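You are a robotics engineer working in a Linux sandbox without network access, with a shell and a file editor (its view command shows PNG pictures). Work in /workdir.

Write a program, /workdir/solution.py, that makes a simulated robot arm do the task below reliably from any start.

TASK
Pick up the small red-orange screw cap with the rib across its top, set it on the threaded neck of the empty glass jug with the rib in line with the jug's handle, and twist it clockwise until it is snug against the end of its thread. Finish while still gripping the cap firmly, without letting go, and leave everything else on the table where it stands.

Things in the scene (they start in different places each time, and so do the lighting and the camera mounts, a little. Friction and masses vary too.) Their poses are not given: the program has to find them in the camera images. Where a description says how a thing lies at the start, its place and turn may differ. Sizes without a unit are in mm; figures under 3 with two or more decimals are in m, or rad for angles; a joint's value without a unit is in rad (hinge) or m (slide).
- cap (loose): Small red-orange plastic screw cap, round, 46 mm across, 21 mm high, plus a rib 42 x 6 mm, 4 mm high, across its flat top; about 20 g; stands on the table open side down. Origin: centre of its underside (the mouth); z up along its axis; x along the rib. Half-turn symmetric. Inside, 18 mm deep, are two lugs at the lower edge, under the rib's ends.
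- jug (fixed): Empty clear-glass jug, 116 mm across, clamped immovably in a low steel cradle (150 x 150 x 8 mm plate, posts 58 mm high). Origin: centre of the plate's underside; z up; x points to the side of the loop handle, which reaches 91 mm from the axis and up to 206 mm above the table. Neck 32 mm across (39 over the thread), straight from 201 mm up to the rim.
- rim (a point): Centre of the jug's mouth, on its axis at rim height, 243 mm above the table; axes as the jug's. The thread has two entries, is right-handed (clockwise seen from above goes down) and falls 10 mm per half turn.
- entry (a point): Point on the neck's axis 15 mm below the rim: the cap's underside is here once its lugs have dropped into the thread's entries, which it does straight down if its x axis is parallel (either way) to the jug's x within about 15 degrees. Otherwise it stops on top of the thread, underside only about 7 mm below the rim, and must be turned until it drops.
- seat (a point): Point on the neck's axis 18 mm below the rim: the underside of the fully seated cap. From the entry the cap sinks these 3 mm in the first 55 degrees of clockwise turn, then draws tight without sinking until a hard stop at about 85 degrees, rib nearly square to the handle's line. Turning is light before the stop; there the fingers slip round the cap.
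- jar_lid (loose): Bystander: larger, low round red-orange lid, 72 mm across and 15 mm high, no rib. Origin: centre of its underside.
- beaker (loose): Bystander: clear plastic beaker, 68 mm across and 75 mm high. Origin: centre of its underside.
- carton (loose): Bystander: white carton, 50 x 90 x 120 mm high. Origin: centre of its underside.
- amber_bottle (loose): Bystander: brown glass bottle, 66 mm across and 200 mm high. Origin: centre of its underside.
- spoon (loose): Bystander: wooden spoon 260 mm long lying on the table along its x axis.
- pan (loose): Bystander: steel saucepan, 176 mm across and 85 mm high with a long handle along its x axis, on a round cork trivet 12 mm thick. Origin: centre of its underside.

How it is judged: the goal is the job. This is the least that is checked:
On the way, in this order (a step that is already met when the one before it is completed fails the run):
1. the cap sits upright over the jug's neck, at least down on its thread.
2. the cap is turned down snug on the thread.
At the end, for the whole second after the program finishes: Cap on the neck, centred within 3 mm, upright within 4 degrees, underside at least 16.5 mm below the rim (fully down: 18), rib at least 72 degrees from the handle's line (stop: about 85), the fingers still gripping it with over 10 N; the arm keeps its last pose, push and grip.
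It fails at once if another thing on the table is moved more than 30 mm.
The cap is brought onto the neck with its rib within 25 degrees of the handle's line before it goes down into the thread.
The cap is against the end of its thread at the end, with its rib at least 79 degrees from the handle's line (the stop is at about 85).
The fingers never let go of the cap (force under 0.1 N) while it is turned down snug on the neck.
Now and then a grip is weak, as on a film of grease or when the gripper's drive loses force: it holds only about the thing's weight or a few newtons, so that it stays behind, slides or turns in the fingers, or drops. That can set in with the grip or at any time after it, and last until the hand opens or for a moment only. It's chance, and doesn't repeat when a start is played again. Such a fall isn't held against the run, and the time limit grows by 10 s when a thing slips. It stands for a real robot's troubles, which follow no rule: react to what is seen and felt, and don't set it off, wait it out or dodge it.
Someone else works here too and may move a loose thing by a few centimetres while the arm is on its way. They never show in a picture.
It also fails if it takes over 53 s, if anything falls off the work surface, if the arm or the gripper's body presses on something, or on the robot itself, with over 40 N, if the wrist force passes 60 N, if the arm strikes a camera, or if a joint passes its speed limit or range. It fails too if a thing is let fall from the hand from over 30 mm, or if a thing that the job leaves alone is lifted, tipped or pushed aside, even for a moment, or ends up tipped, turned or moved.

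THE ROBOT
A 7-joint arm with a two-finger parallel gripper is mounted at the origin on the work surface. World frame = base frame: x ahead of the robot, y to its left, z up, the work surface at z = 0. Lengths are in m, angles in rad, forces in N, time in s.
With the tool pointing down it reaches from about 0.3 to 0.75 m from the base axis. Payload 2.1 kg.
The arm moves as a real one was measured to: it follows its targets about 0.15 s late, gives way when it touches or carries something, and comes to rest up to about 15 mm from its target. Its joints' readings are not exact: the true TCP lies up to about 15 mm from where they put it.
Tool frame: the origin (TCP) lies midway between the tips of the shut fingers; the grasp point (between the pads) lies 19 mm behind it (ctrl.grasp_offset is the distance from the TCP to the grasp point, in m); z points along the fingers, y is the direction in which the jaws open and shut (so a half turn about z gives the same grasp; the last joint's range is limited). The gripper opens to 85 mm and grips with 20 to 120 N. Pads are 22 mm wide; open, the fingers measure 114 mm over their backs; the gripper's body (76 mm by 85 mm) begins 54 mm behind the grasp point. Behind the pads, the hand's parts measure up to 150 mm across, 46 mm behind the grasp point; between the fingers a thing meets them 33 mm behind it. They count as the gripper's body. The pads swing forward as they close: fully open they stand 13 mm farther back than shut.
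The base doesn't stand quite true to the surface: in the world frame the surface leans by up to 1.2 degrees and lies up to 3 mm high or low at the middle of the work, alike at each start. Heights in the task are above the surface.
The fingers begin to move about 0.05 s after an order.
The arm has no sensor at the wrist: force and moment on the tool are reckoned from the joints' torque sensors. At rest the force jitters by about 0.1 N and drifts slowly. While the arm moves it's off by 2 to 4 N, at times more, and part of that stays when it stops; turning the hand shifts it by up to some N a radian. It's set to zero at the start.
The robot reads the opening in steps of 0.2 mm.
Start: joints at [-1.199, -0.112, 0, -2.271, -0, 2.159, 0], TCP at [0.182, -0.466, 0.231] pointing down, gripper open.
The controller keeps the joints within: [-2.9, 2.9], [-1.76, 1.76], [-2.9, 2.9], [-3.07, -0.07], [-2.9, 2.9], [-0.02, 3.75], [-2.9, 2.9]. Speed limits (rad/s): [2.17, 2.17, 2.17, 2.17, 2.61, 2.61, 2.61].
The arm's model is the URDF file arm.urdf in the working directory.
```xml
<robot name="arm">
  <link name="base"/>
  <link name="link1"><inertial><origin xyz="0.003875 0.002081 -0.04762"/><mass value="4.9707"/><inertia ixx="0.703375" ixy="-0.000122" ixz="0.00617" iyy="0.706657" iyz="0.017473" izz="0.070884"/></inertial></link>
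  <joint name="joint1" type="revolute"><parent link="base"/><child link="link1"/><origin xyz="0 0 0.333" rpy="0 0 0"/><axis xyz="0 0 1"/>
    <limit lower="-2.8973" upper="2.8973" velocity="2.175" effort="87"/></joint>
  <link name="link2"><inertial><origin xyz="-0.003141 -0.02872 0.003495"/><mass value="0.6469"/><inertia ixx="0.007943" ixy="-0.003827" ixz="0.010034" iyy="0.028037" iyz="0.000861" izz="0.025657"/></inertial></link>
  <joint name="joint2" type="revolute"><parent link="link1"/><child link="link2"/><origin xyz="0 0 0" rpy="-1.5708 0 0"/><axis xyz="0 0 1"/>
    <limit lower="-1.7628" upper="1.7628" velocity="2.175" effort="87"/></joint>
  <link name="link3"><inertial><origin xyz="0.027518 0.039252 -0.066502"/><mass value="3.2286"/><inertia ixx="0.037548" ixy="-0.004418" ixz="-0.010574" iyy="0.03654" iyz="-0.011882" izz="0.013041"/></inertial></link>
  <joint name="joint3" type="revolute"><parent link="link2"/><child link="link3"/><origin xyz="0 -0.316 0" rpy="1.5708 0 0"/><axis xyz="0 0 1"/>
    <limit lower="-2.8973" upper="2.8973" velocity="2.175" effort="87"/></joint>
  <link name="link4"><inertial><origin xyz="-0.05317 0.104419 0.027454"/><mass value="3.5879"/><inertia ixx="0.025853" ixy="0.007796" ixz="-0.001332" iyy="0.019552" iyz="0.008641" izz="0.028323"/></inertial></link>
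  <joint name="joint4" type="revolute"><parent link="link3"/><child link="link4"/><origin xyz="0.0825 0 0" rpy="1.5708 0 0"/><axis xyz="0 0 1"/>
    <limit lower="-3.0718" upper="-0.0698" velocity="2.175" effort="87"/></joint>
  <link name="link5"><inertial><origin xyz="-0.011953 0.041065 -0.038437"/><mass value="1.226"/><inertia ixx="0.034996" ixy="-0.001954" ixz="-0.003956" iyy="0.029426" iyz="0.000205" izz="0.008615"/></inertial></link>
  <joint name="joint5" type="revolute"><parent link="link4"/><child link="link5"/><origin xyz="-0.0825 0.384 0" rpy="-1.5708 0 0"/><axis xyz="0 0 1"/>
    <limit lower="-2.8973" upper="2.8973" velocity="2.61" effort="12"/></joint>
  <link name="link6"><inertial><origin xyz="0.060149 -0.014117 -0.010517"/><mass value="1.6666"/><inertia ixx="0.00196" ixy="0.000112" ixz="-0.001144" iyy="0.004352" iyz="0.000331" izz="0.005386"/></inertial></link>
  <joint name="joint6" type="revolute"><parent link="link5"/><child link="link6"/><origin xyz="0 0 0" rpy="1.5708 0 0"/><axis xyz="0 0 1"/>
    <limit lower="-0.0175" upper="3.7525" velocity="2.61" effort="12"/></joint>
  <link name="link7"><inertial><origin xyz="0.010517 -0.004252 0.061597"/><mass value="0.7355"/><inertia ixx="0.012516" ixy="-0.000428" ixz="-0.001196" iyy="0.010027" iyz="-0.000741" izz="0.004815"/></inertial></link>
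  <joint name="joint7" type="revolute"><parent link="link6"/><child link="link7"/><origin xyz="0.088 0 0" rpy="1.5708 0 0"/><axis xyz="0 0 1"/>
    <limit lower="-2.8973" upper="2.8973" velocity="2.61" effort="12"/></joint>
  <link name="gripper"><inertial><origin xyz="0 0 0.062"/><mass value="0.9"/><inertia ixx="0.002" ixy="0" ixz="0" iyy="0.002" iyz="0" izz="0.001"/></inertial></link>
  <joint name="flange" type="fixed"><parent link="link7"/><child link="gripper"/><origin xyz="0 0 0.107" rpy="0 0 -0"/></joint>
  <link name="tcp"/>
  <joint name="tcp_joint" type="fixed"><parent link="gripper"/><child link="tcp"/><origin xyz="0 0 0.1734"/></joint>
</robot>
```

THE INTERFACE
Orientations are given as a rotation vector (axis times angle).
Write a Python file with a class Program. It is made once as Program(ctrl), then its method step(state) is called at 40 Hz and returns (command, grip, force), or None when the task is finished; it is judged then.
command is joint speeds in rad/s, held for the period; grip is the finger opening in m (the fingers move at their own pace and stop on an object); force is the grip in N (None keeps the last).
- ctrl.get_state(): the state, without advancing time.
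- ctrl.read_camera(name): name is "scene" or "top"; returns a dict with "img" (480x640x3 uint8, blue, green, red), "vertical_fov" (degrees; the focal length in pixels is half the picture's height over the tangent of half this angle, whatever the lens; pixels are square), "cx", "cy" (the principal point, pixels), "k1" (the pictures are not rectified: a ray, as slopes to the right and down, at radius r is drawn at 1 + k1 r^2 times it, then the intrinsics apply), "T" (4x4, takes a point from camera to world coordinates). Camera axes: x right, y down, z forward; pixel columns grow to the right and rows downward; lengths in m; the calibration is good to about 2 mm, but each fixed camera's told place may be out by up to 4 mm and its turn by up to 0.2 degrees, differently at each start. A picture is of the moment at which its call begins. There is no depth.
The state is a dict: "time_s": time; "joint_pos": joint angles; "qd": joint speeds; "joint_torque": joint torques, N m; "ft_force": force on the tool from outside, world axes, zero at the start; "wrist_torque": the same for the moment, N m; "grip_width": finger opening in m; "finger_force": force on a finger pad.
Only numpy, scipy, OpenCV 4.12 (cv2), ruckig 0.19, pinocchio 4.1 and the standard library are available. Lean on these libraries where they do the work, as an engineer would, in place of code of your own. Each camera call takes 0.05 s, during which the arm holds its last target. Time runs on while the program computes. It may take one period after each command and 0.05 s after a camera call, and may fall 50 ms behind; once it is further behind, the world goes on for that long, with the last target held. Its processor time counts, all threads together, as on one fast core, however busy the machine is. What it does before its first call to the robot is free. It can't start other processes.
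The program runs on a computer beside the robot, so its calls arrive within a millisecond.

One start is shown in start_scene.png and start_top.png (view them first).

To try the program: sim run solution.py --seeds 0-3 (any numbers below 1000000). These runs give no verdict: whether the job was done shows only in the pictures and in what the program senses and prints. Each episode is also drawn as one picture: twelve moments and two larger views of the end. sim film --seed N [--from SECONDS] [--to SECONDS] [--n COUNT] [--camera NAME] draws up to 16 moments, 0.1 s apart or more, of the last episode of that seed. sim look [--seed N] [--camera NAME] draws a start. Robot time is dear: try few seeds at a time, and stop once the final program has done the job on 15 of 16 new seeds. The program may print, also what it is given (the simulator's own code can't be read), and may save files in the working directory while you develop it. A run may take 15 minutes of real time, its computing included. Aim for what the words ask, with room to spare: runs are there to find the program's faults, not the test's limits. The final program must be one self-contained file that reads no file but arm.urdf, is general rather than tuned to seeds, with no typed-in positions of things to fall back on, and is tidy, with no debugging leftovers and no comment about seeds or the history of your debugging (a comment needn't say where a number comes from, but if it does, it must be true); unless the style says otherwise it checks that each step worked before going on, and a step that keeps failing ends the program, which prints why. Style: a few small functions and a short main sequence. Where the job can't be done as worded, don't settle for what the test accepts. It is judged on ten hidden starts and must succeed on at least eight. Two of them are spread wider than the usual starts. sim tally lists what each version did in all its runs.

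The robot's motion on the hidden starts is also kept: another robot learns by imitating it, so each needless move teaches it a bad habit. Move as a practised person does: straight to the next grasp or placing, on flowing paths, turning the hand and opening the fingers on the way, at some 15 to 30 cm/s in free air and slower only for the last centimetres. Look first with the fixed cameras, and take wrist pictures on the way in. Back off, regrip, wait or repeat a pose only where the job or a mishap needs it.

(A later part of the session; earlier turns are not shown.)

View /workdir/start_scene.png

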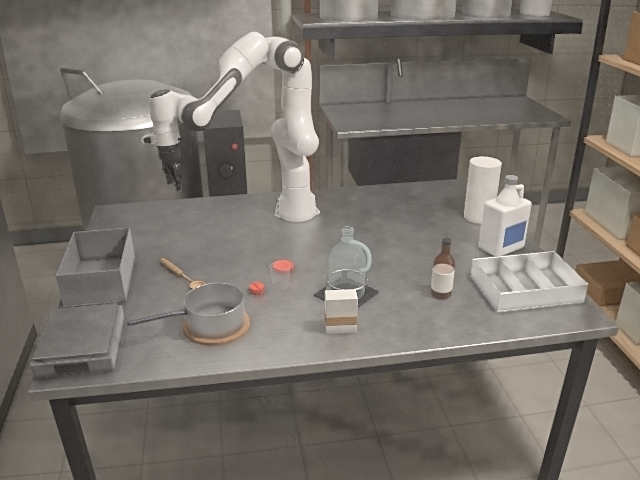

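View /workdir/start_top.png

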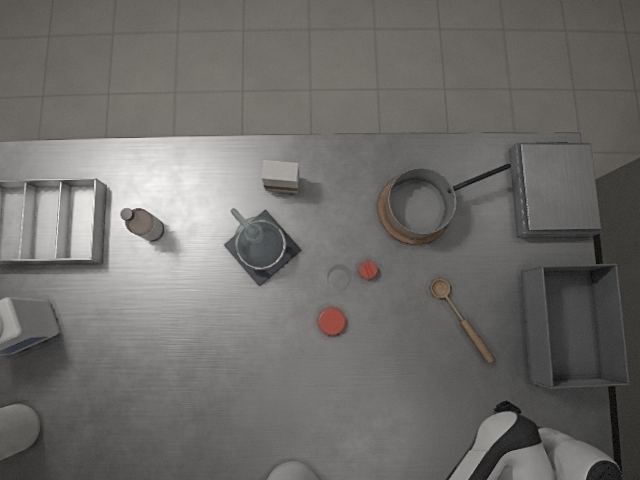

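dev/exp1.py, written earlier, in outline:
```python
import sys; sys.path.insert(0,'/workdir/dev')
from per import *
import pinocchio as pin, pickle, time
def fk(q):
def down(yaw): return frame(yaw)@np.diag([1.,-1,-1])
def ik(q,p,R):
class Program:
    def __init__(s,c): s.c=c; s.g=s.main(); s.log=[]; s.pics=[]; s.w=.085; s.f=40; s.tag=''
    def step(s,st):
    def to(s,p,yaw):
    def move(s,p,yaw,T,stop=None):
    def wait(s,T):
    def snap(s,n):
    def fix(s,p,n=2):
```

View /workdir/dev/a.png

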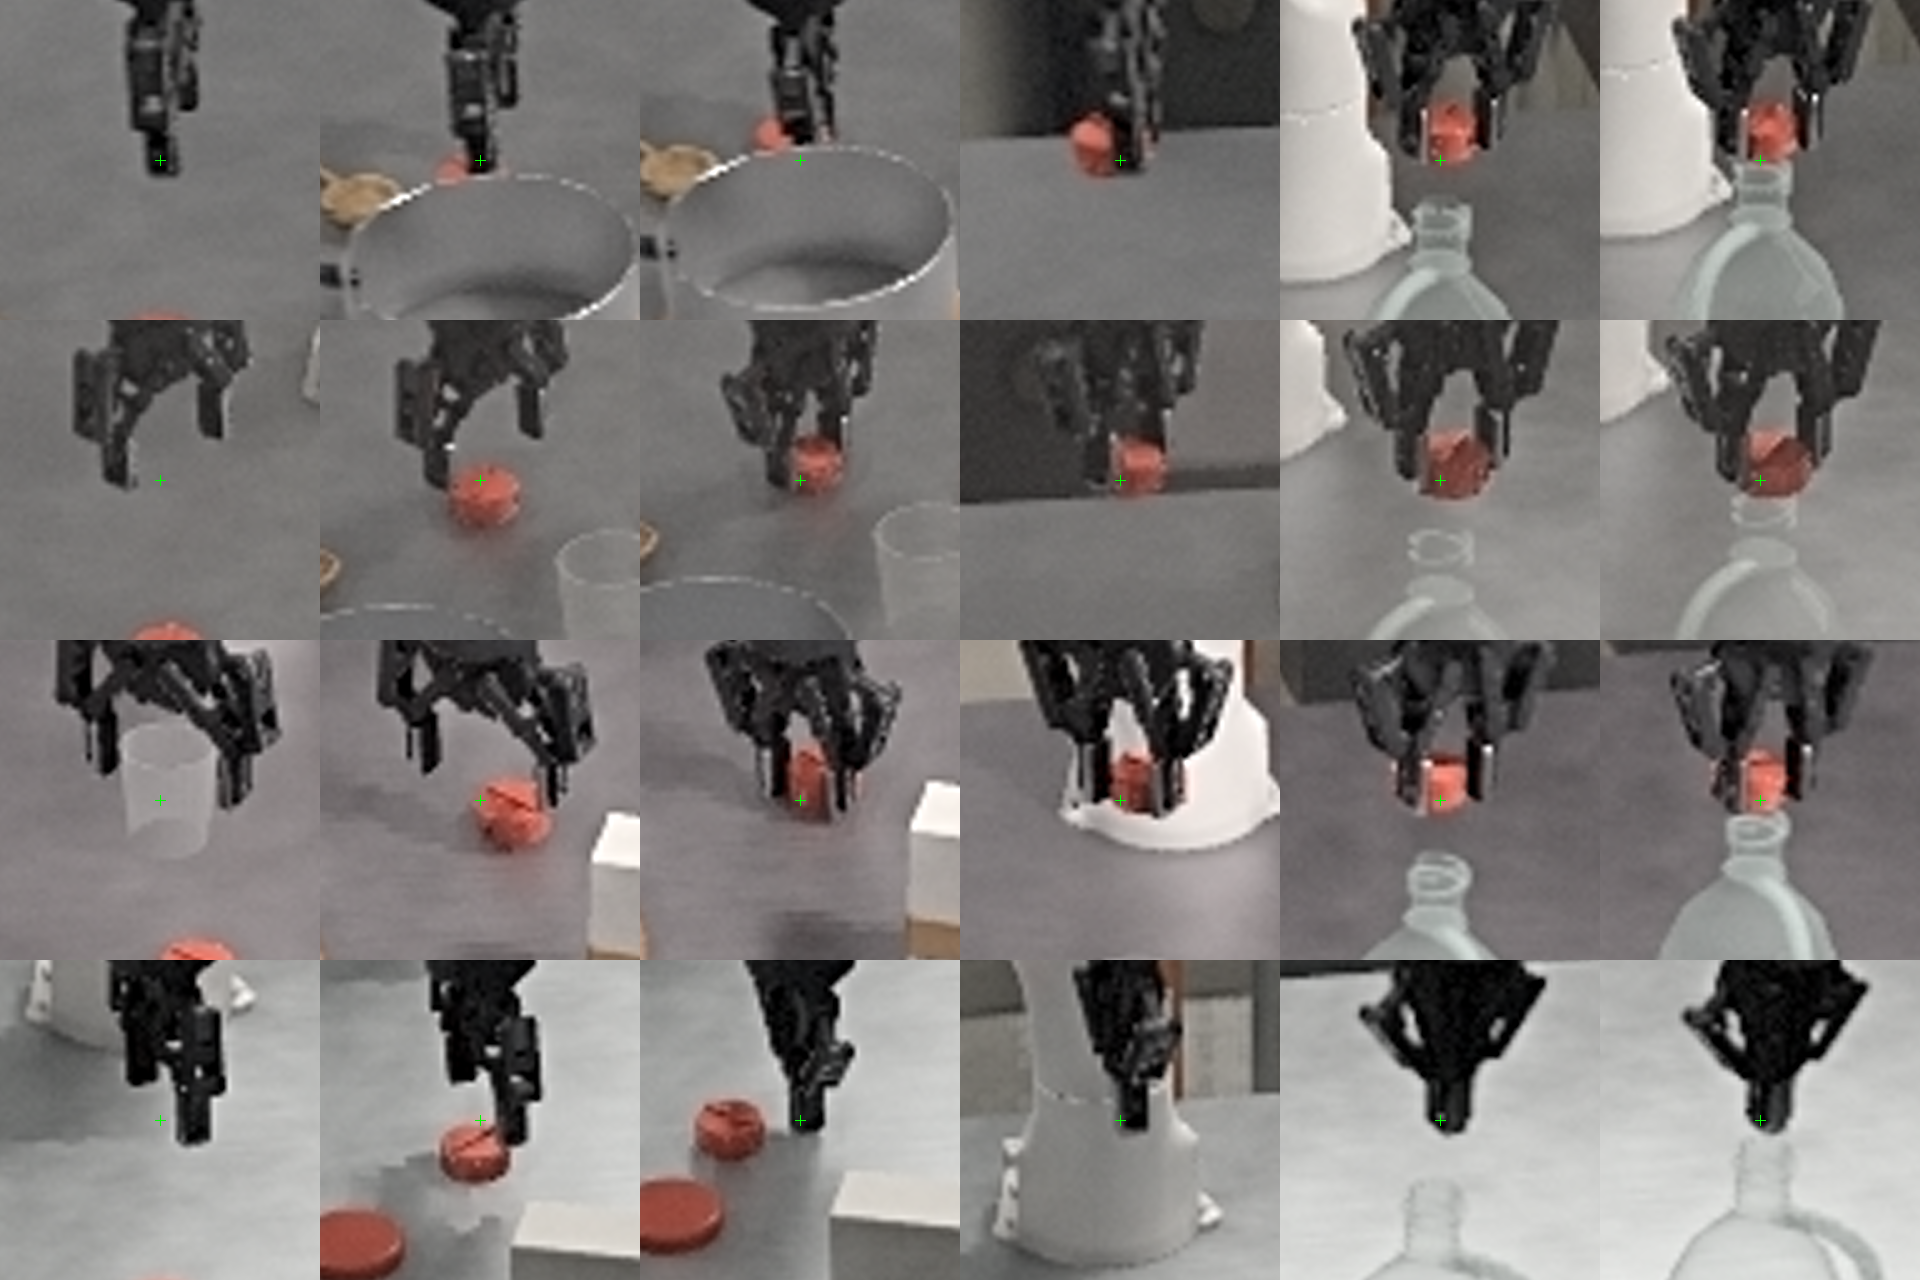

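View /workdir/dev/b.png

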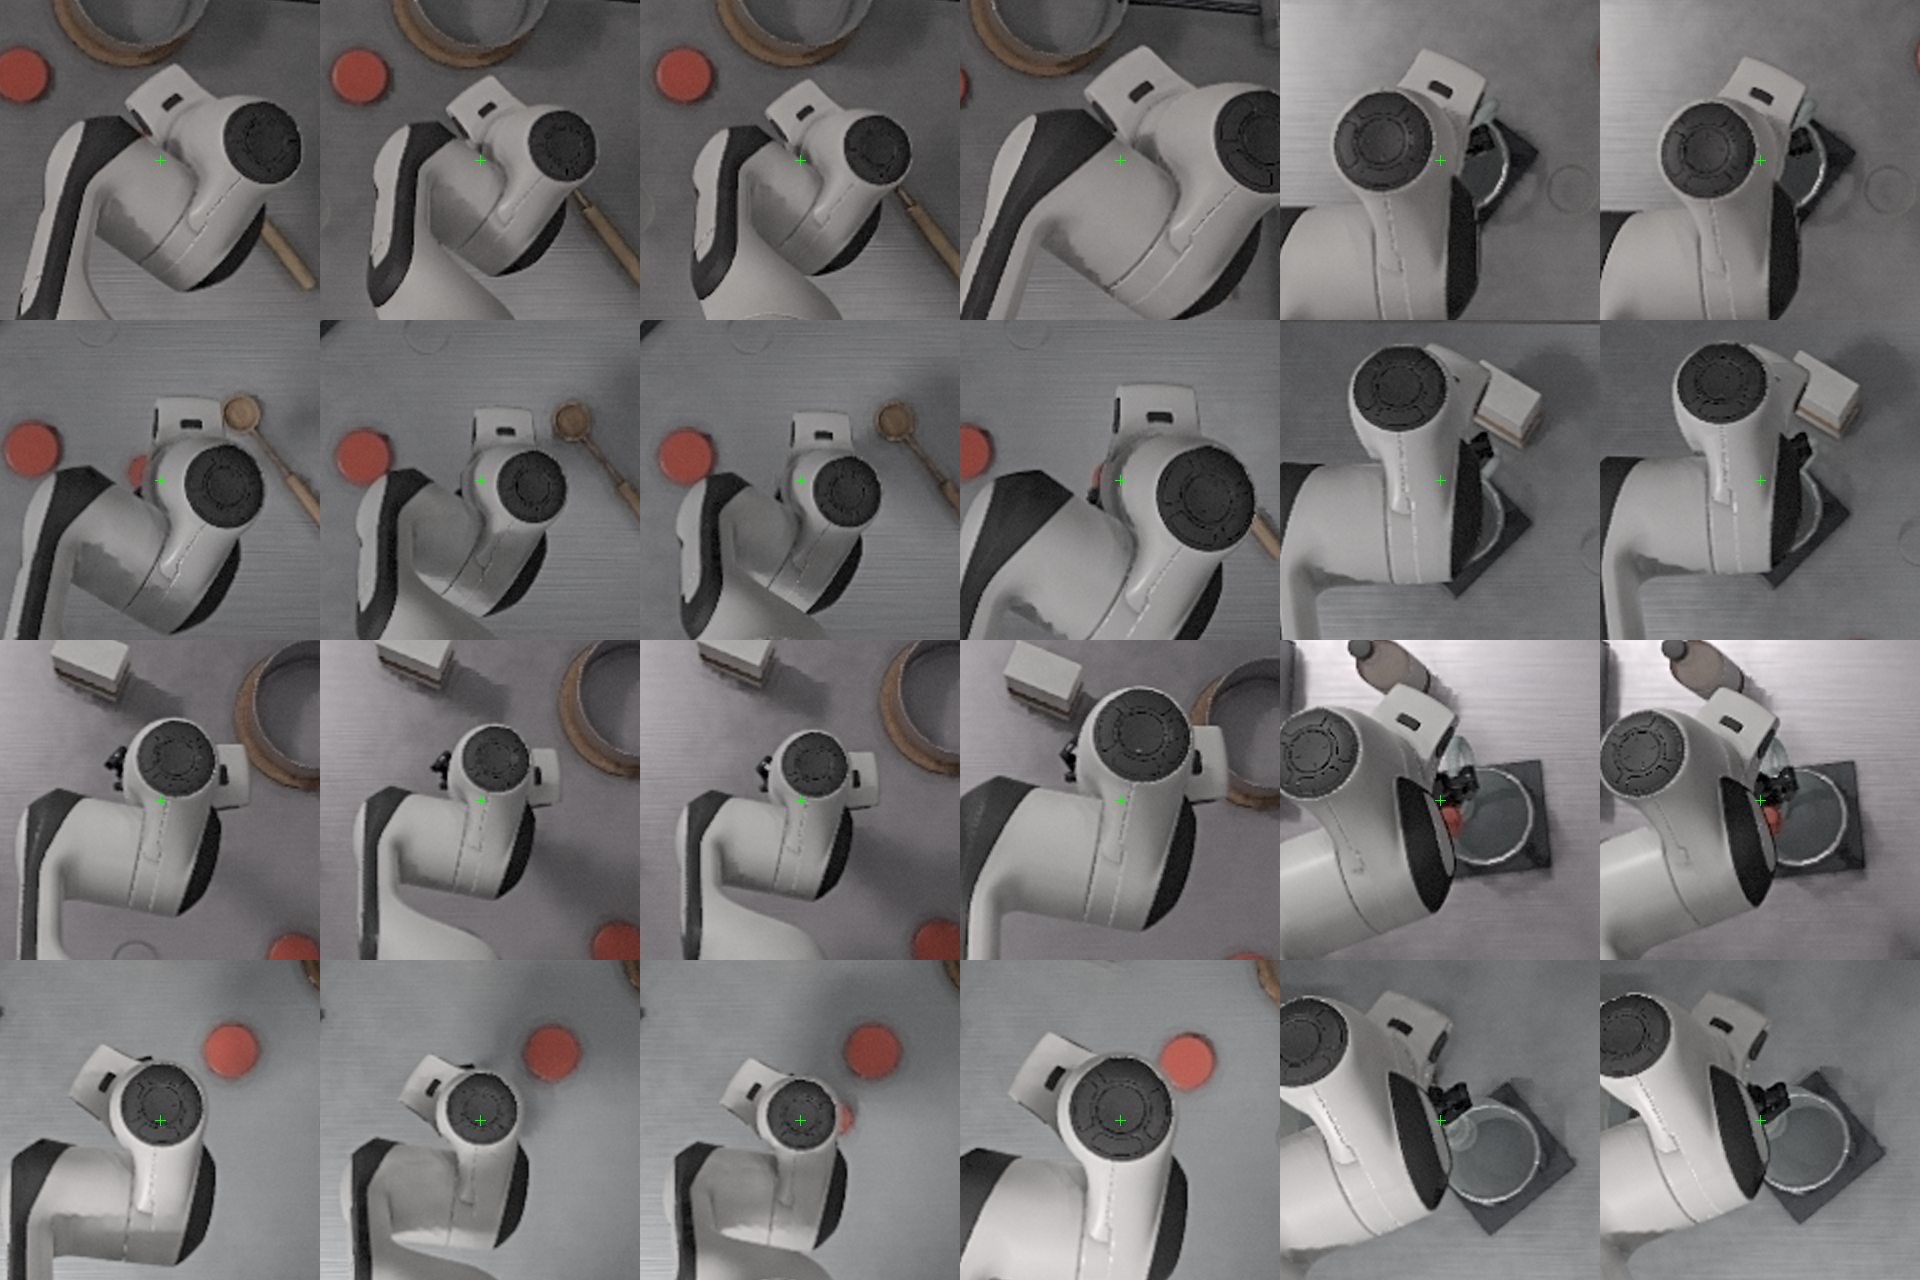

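```bash
cd /workdir; cat > dev/id.py <<'E'
import glob,pickle,numpy as np,pinocchio as pin
from exp1 import M,Dt,F
from scipy.signal import savgol_filter
from scipy.optimize import least_squares
np.set_printoptions(suppress=True,linewidth=200,precision=3)
rows=[]
for f in sorted(glob.glob('data/e_*.pkl')):
    log=pickle.load(open(f,'rb'))[0]; t=np.array([l['time_s'] for l in log]); q=np.array([l['joint_pos'] for l in log]); qt=np.array([l['qt'] for l in log]); v=np.array([l['qd'] for l in log])
    a=savgol_filter(v,7,2,deriv=1,delta=.025,axis=0)
    for i in range(8,len(log)-8):
        if log[i]['tag'] in('go','down','lift','carry') and t[i+5]-t[i-6]<.28:
            J=pin.computeFrameJacobian(M,Dt,q[i],F,pin.LOCAL_WORLD_ALIGNED).copy()
            tau=pin.rnea(M,Dt,q[i],v[i],a[i]).copy()-pin.computeGeneralizedGravity(M,Dt,q[i]); g=pin.computeGeneralizedGravity(M,Dt,q[i]).copy()
            rows.append((q[i],v[i],a[i],qt[i-5:i+1],J,tau,g))
q,v,a,QT,J,tau,g=[np.array(x) for x in zip(*rows)]
mov=abs(v)>.02; print(mov.sum(0))
def res(x,off,fix):
    d=x[0]; i=int(np.floor(d)); w=d-i; qt=QT[:,5-i]*(1-w)+QT[:,4-i]*w
    Jx=J.copy(); r=-off*np.array([0,0,1.]); Jx[:,:3]+=np.cross(J[:,3:].transpose(0,2,1),-r).transpose(0,2,1)
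    Kq=np.array([40,30,50,25,35,25,10]); Kqd=np.array([4,6,5,5,3,2,1])
    JJ=np.einsum('nki,nkj->nij',Jx[:,:3],Jx[:,:3]); RR=np.einsum('nki,nkj->nij',Jx[:,3:],Jx[:,3:])
    Kp=x[1]*JJ+x[2]*RR+np.diag(Kq); Kd=x[3]*JJ+x[4]*RR+np.diag(Kqd)
    u=np.einsum('nij,nj->ni',Kp,qt-q)-np.einsum('nij,nj->ni',Kd,v)
    return ((u-tau-x[5:12]*a-x[12:19]*np.sign(v)-x[19:26]*v-x[26:33])*mov).ravel()
for off in (0,.1,.1734,.22):
    r=least_squares(res,np.r_[1.5,400,15,37,2,np.zeros(28)],args=(off,0),bounds=(np.r_[0,[-np.inf]*32],np.r_[3.9,[np.inf]*32]))
    print(off,r.cost,r.x[:5],'\n',r.x[5:].reshape(4,7),np.sqrt((r.fun.reshape(-1,7)**2).sum(0)/mov.sum(0).clip(1)))
E
python3 dev/id.py
```

```text
[581 808  86 783   0 670 575]
0 160.86113801828563 [  1.762 223.733   6.654  15.297   1.233] 
 [[   -0.214    -0.442    -2.524     0.44    617.77      0.302     0.144]
 [-4439.993     0.639     0.563     0.297   683.118     1.078     0.346]
 [    2.795    -0.586   -11.361     1.587   689.221     1.089     0.551]
 [ 4440.75     -0.377     0.067     0.338    -0.       -0.088    -0.055]] [0.189 0.343 0.116 0.489 0.    0.151 0.07 ]
0.1 88.50009860600889 [  2.881 429.202  12.217  26.014   1.905] 
 [[  -0.056   -0.144   -1.16     0.312    7.434    0.182    0.098]
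 [-270.874    0.803    0.728    0.552   13.208    1.018    0.452]
 [   1.671   -0.184   -8.034    0.895 -299.861    0.494    0.205]
 [ 271.7     -0.555    0.146    0.368   -0.      -0.058    0.01 ]] [0.118 0.272 0.063 0.347 0.    0.144 0.03 ]
0.1734 42.82685910268364 [  3.876 671.834  12.637  31.565   1.641] 
 [[    0.029     0.164     0.645     0.082 -2303.505     0.074     0.028]
 [ 4811.95      1.048     0.696     0.873 -3426.472     0.869     0.451]
 [    0.384     0.535    -5.141     0.134   518.342    -0.209    -0.021]
 [-4811.077    -0.712     0.127     0.356    -0.       -0.042     0.01 ]] [0.14  0.207 0.114 0.188 0.    0.126 0.021]
0.22 80.80260784347841 [  3.713 607.163   5.184  32.557   0.685] 
 [[  -0.04     0.164    0.991   -0.028 -611.014    0.084    0.024]
 [ 726.88     1.133    0.463    0.832  -14.816    0.743    0.297]
 [   0.161    0.234   -3.942   -0.017 -617.413   -0.322    0.142]
 [-726.058   -0.597    0.013    0.263    0.      -0.073   -0.079]] [0.185 0.263 0.156 0.278 0.    0.173 0.071]
```

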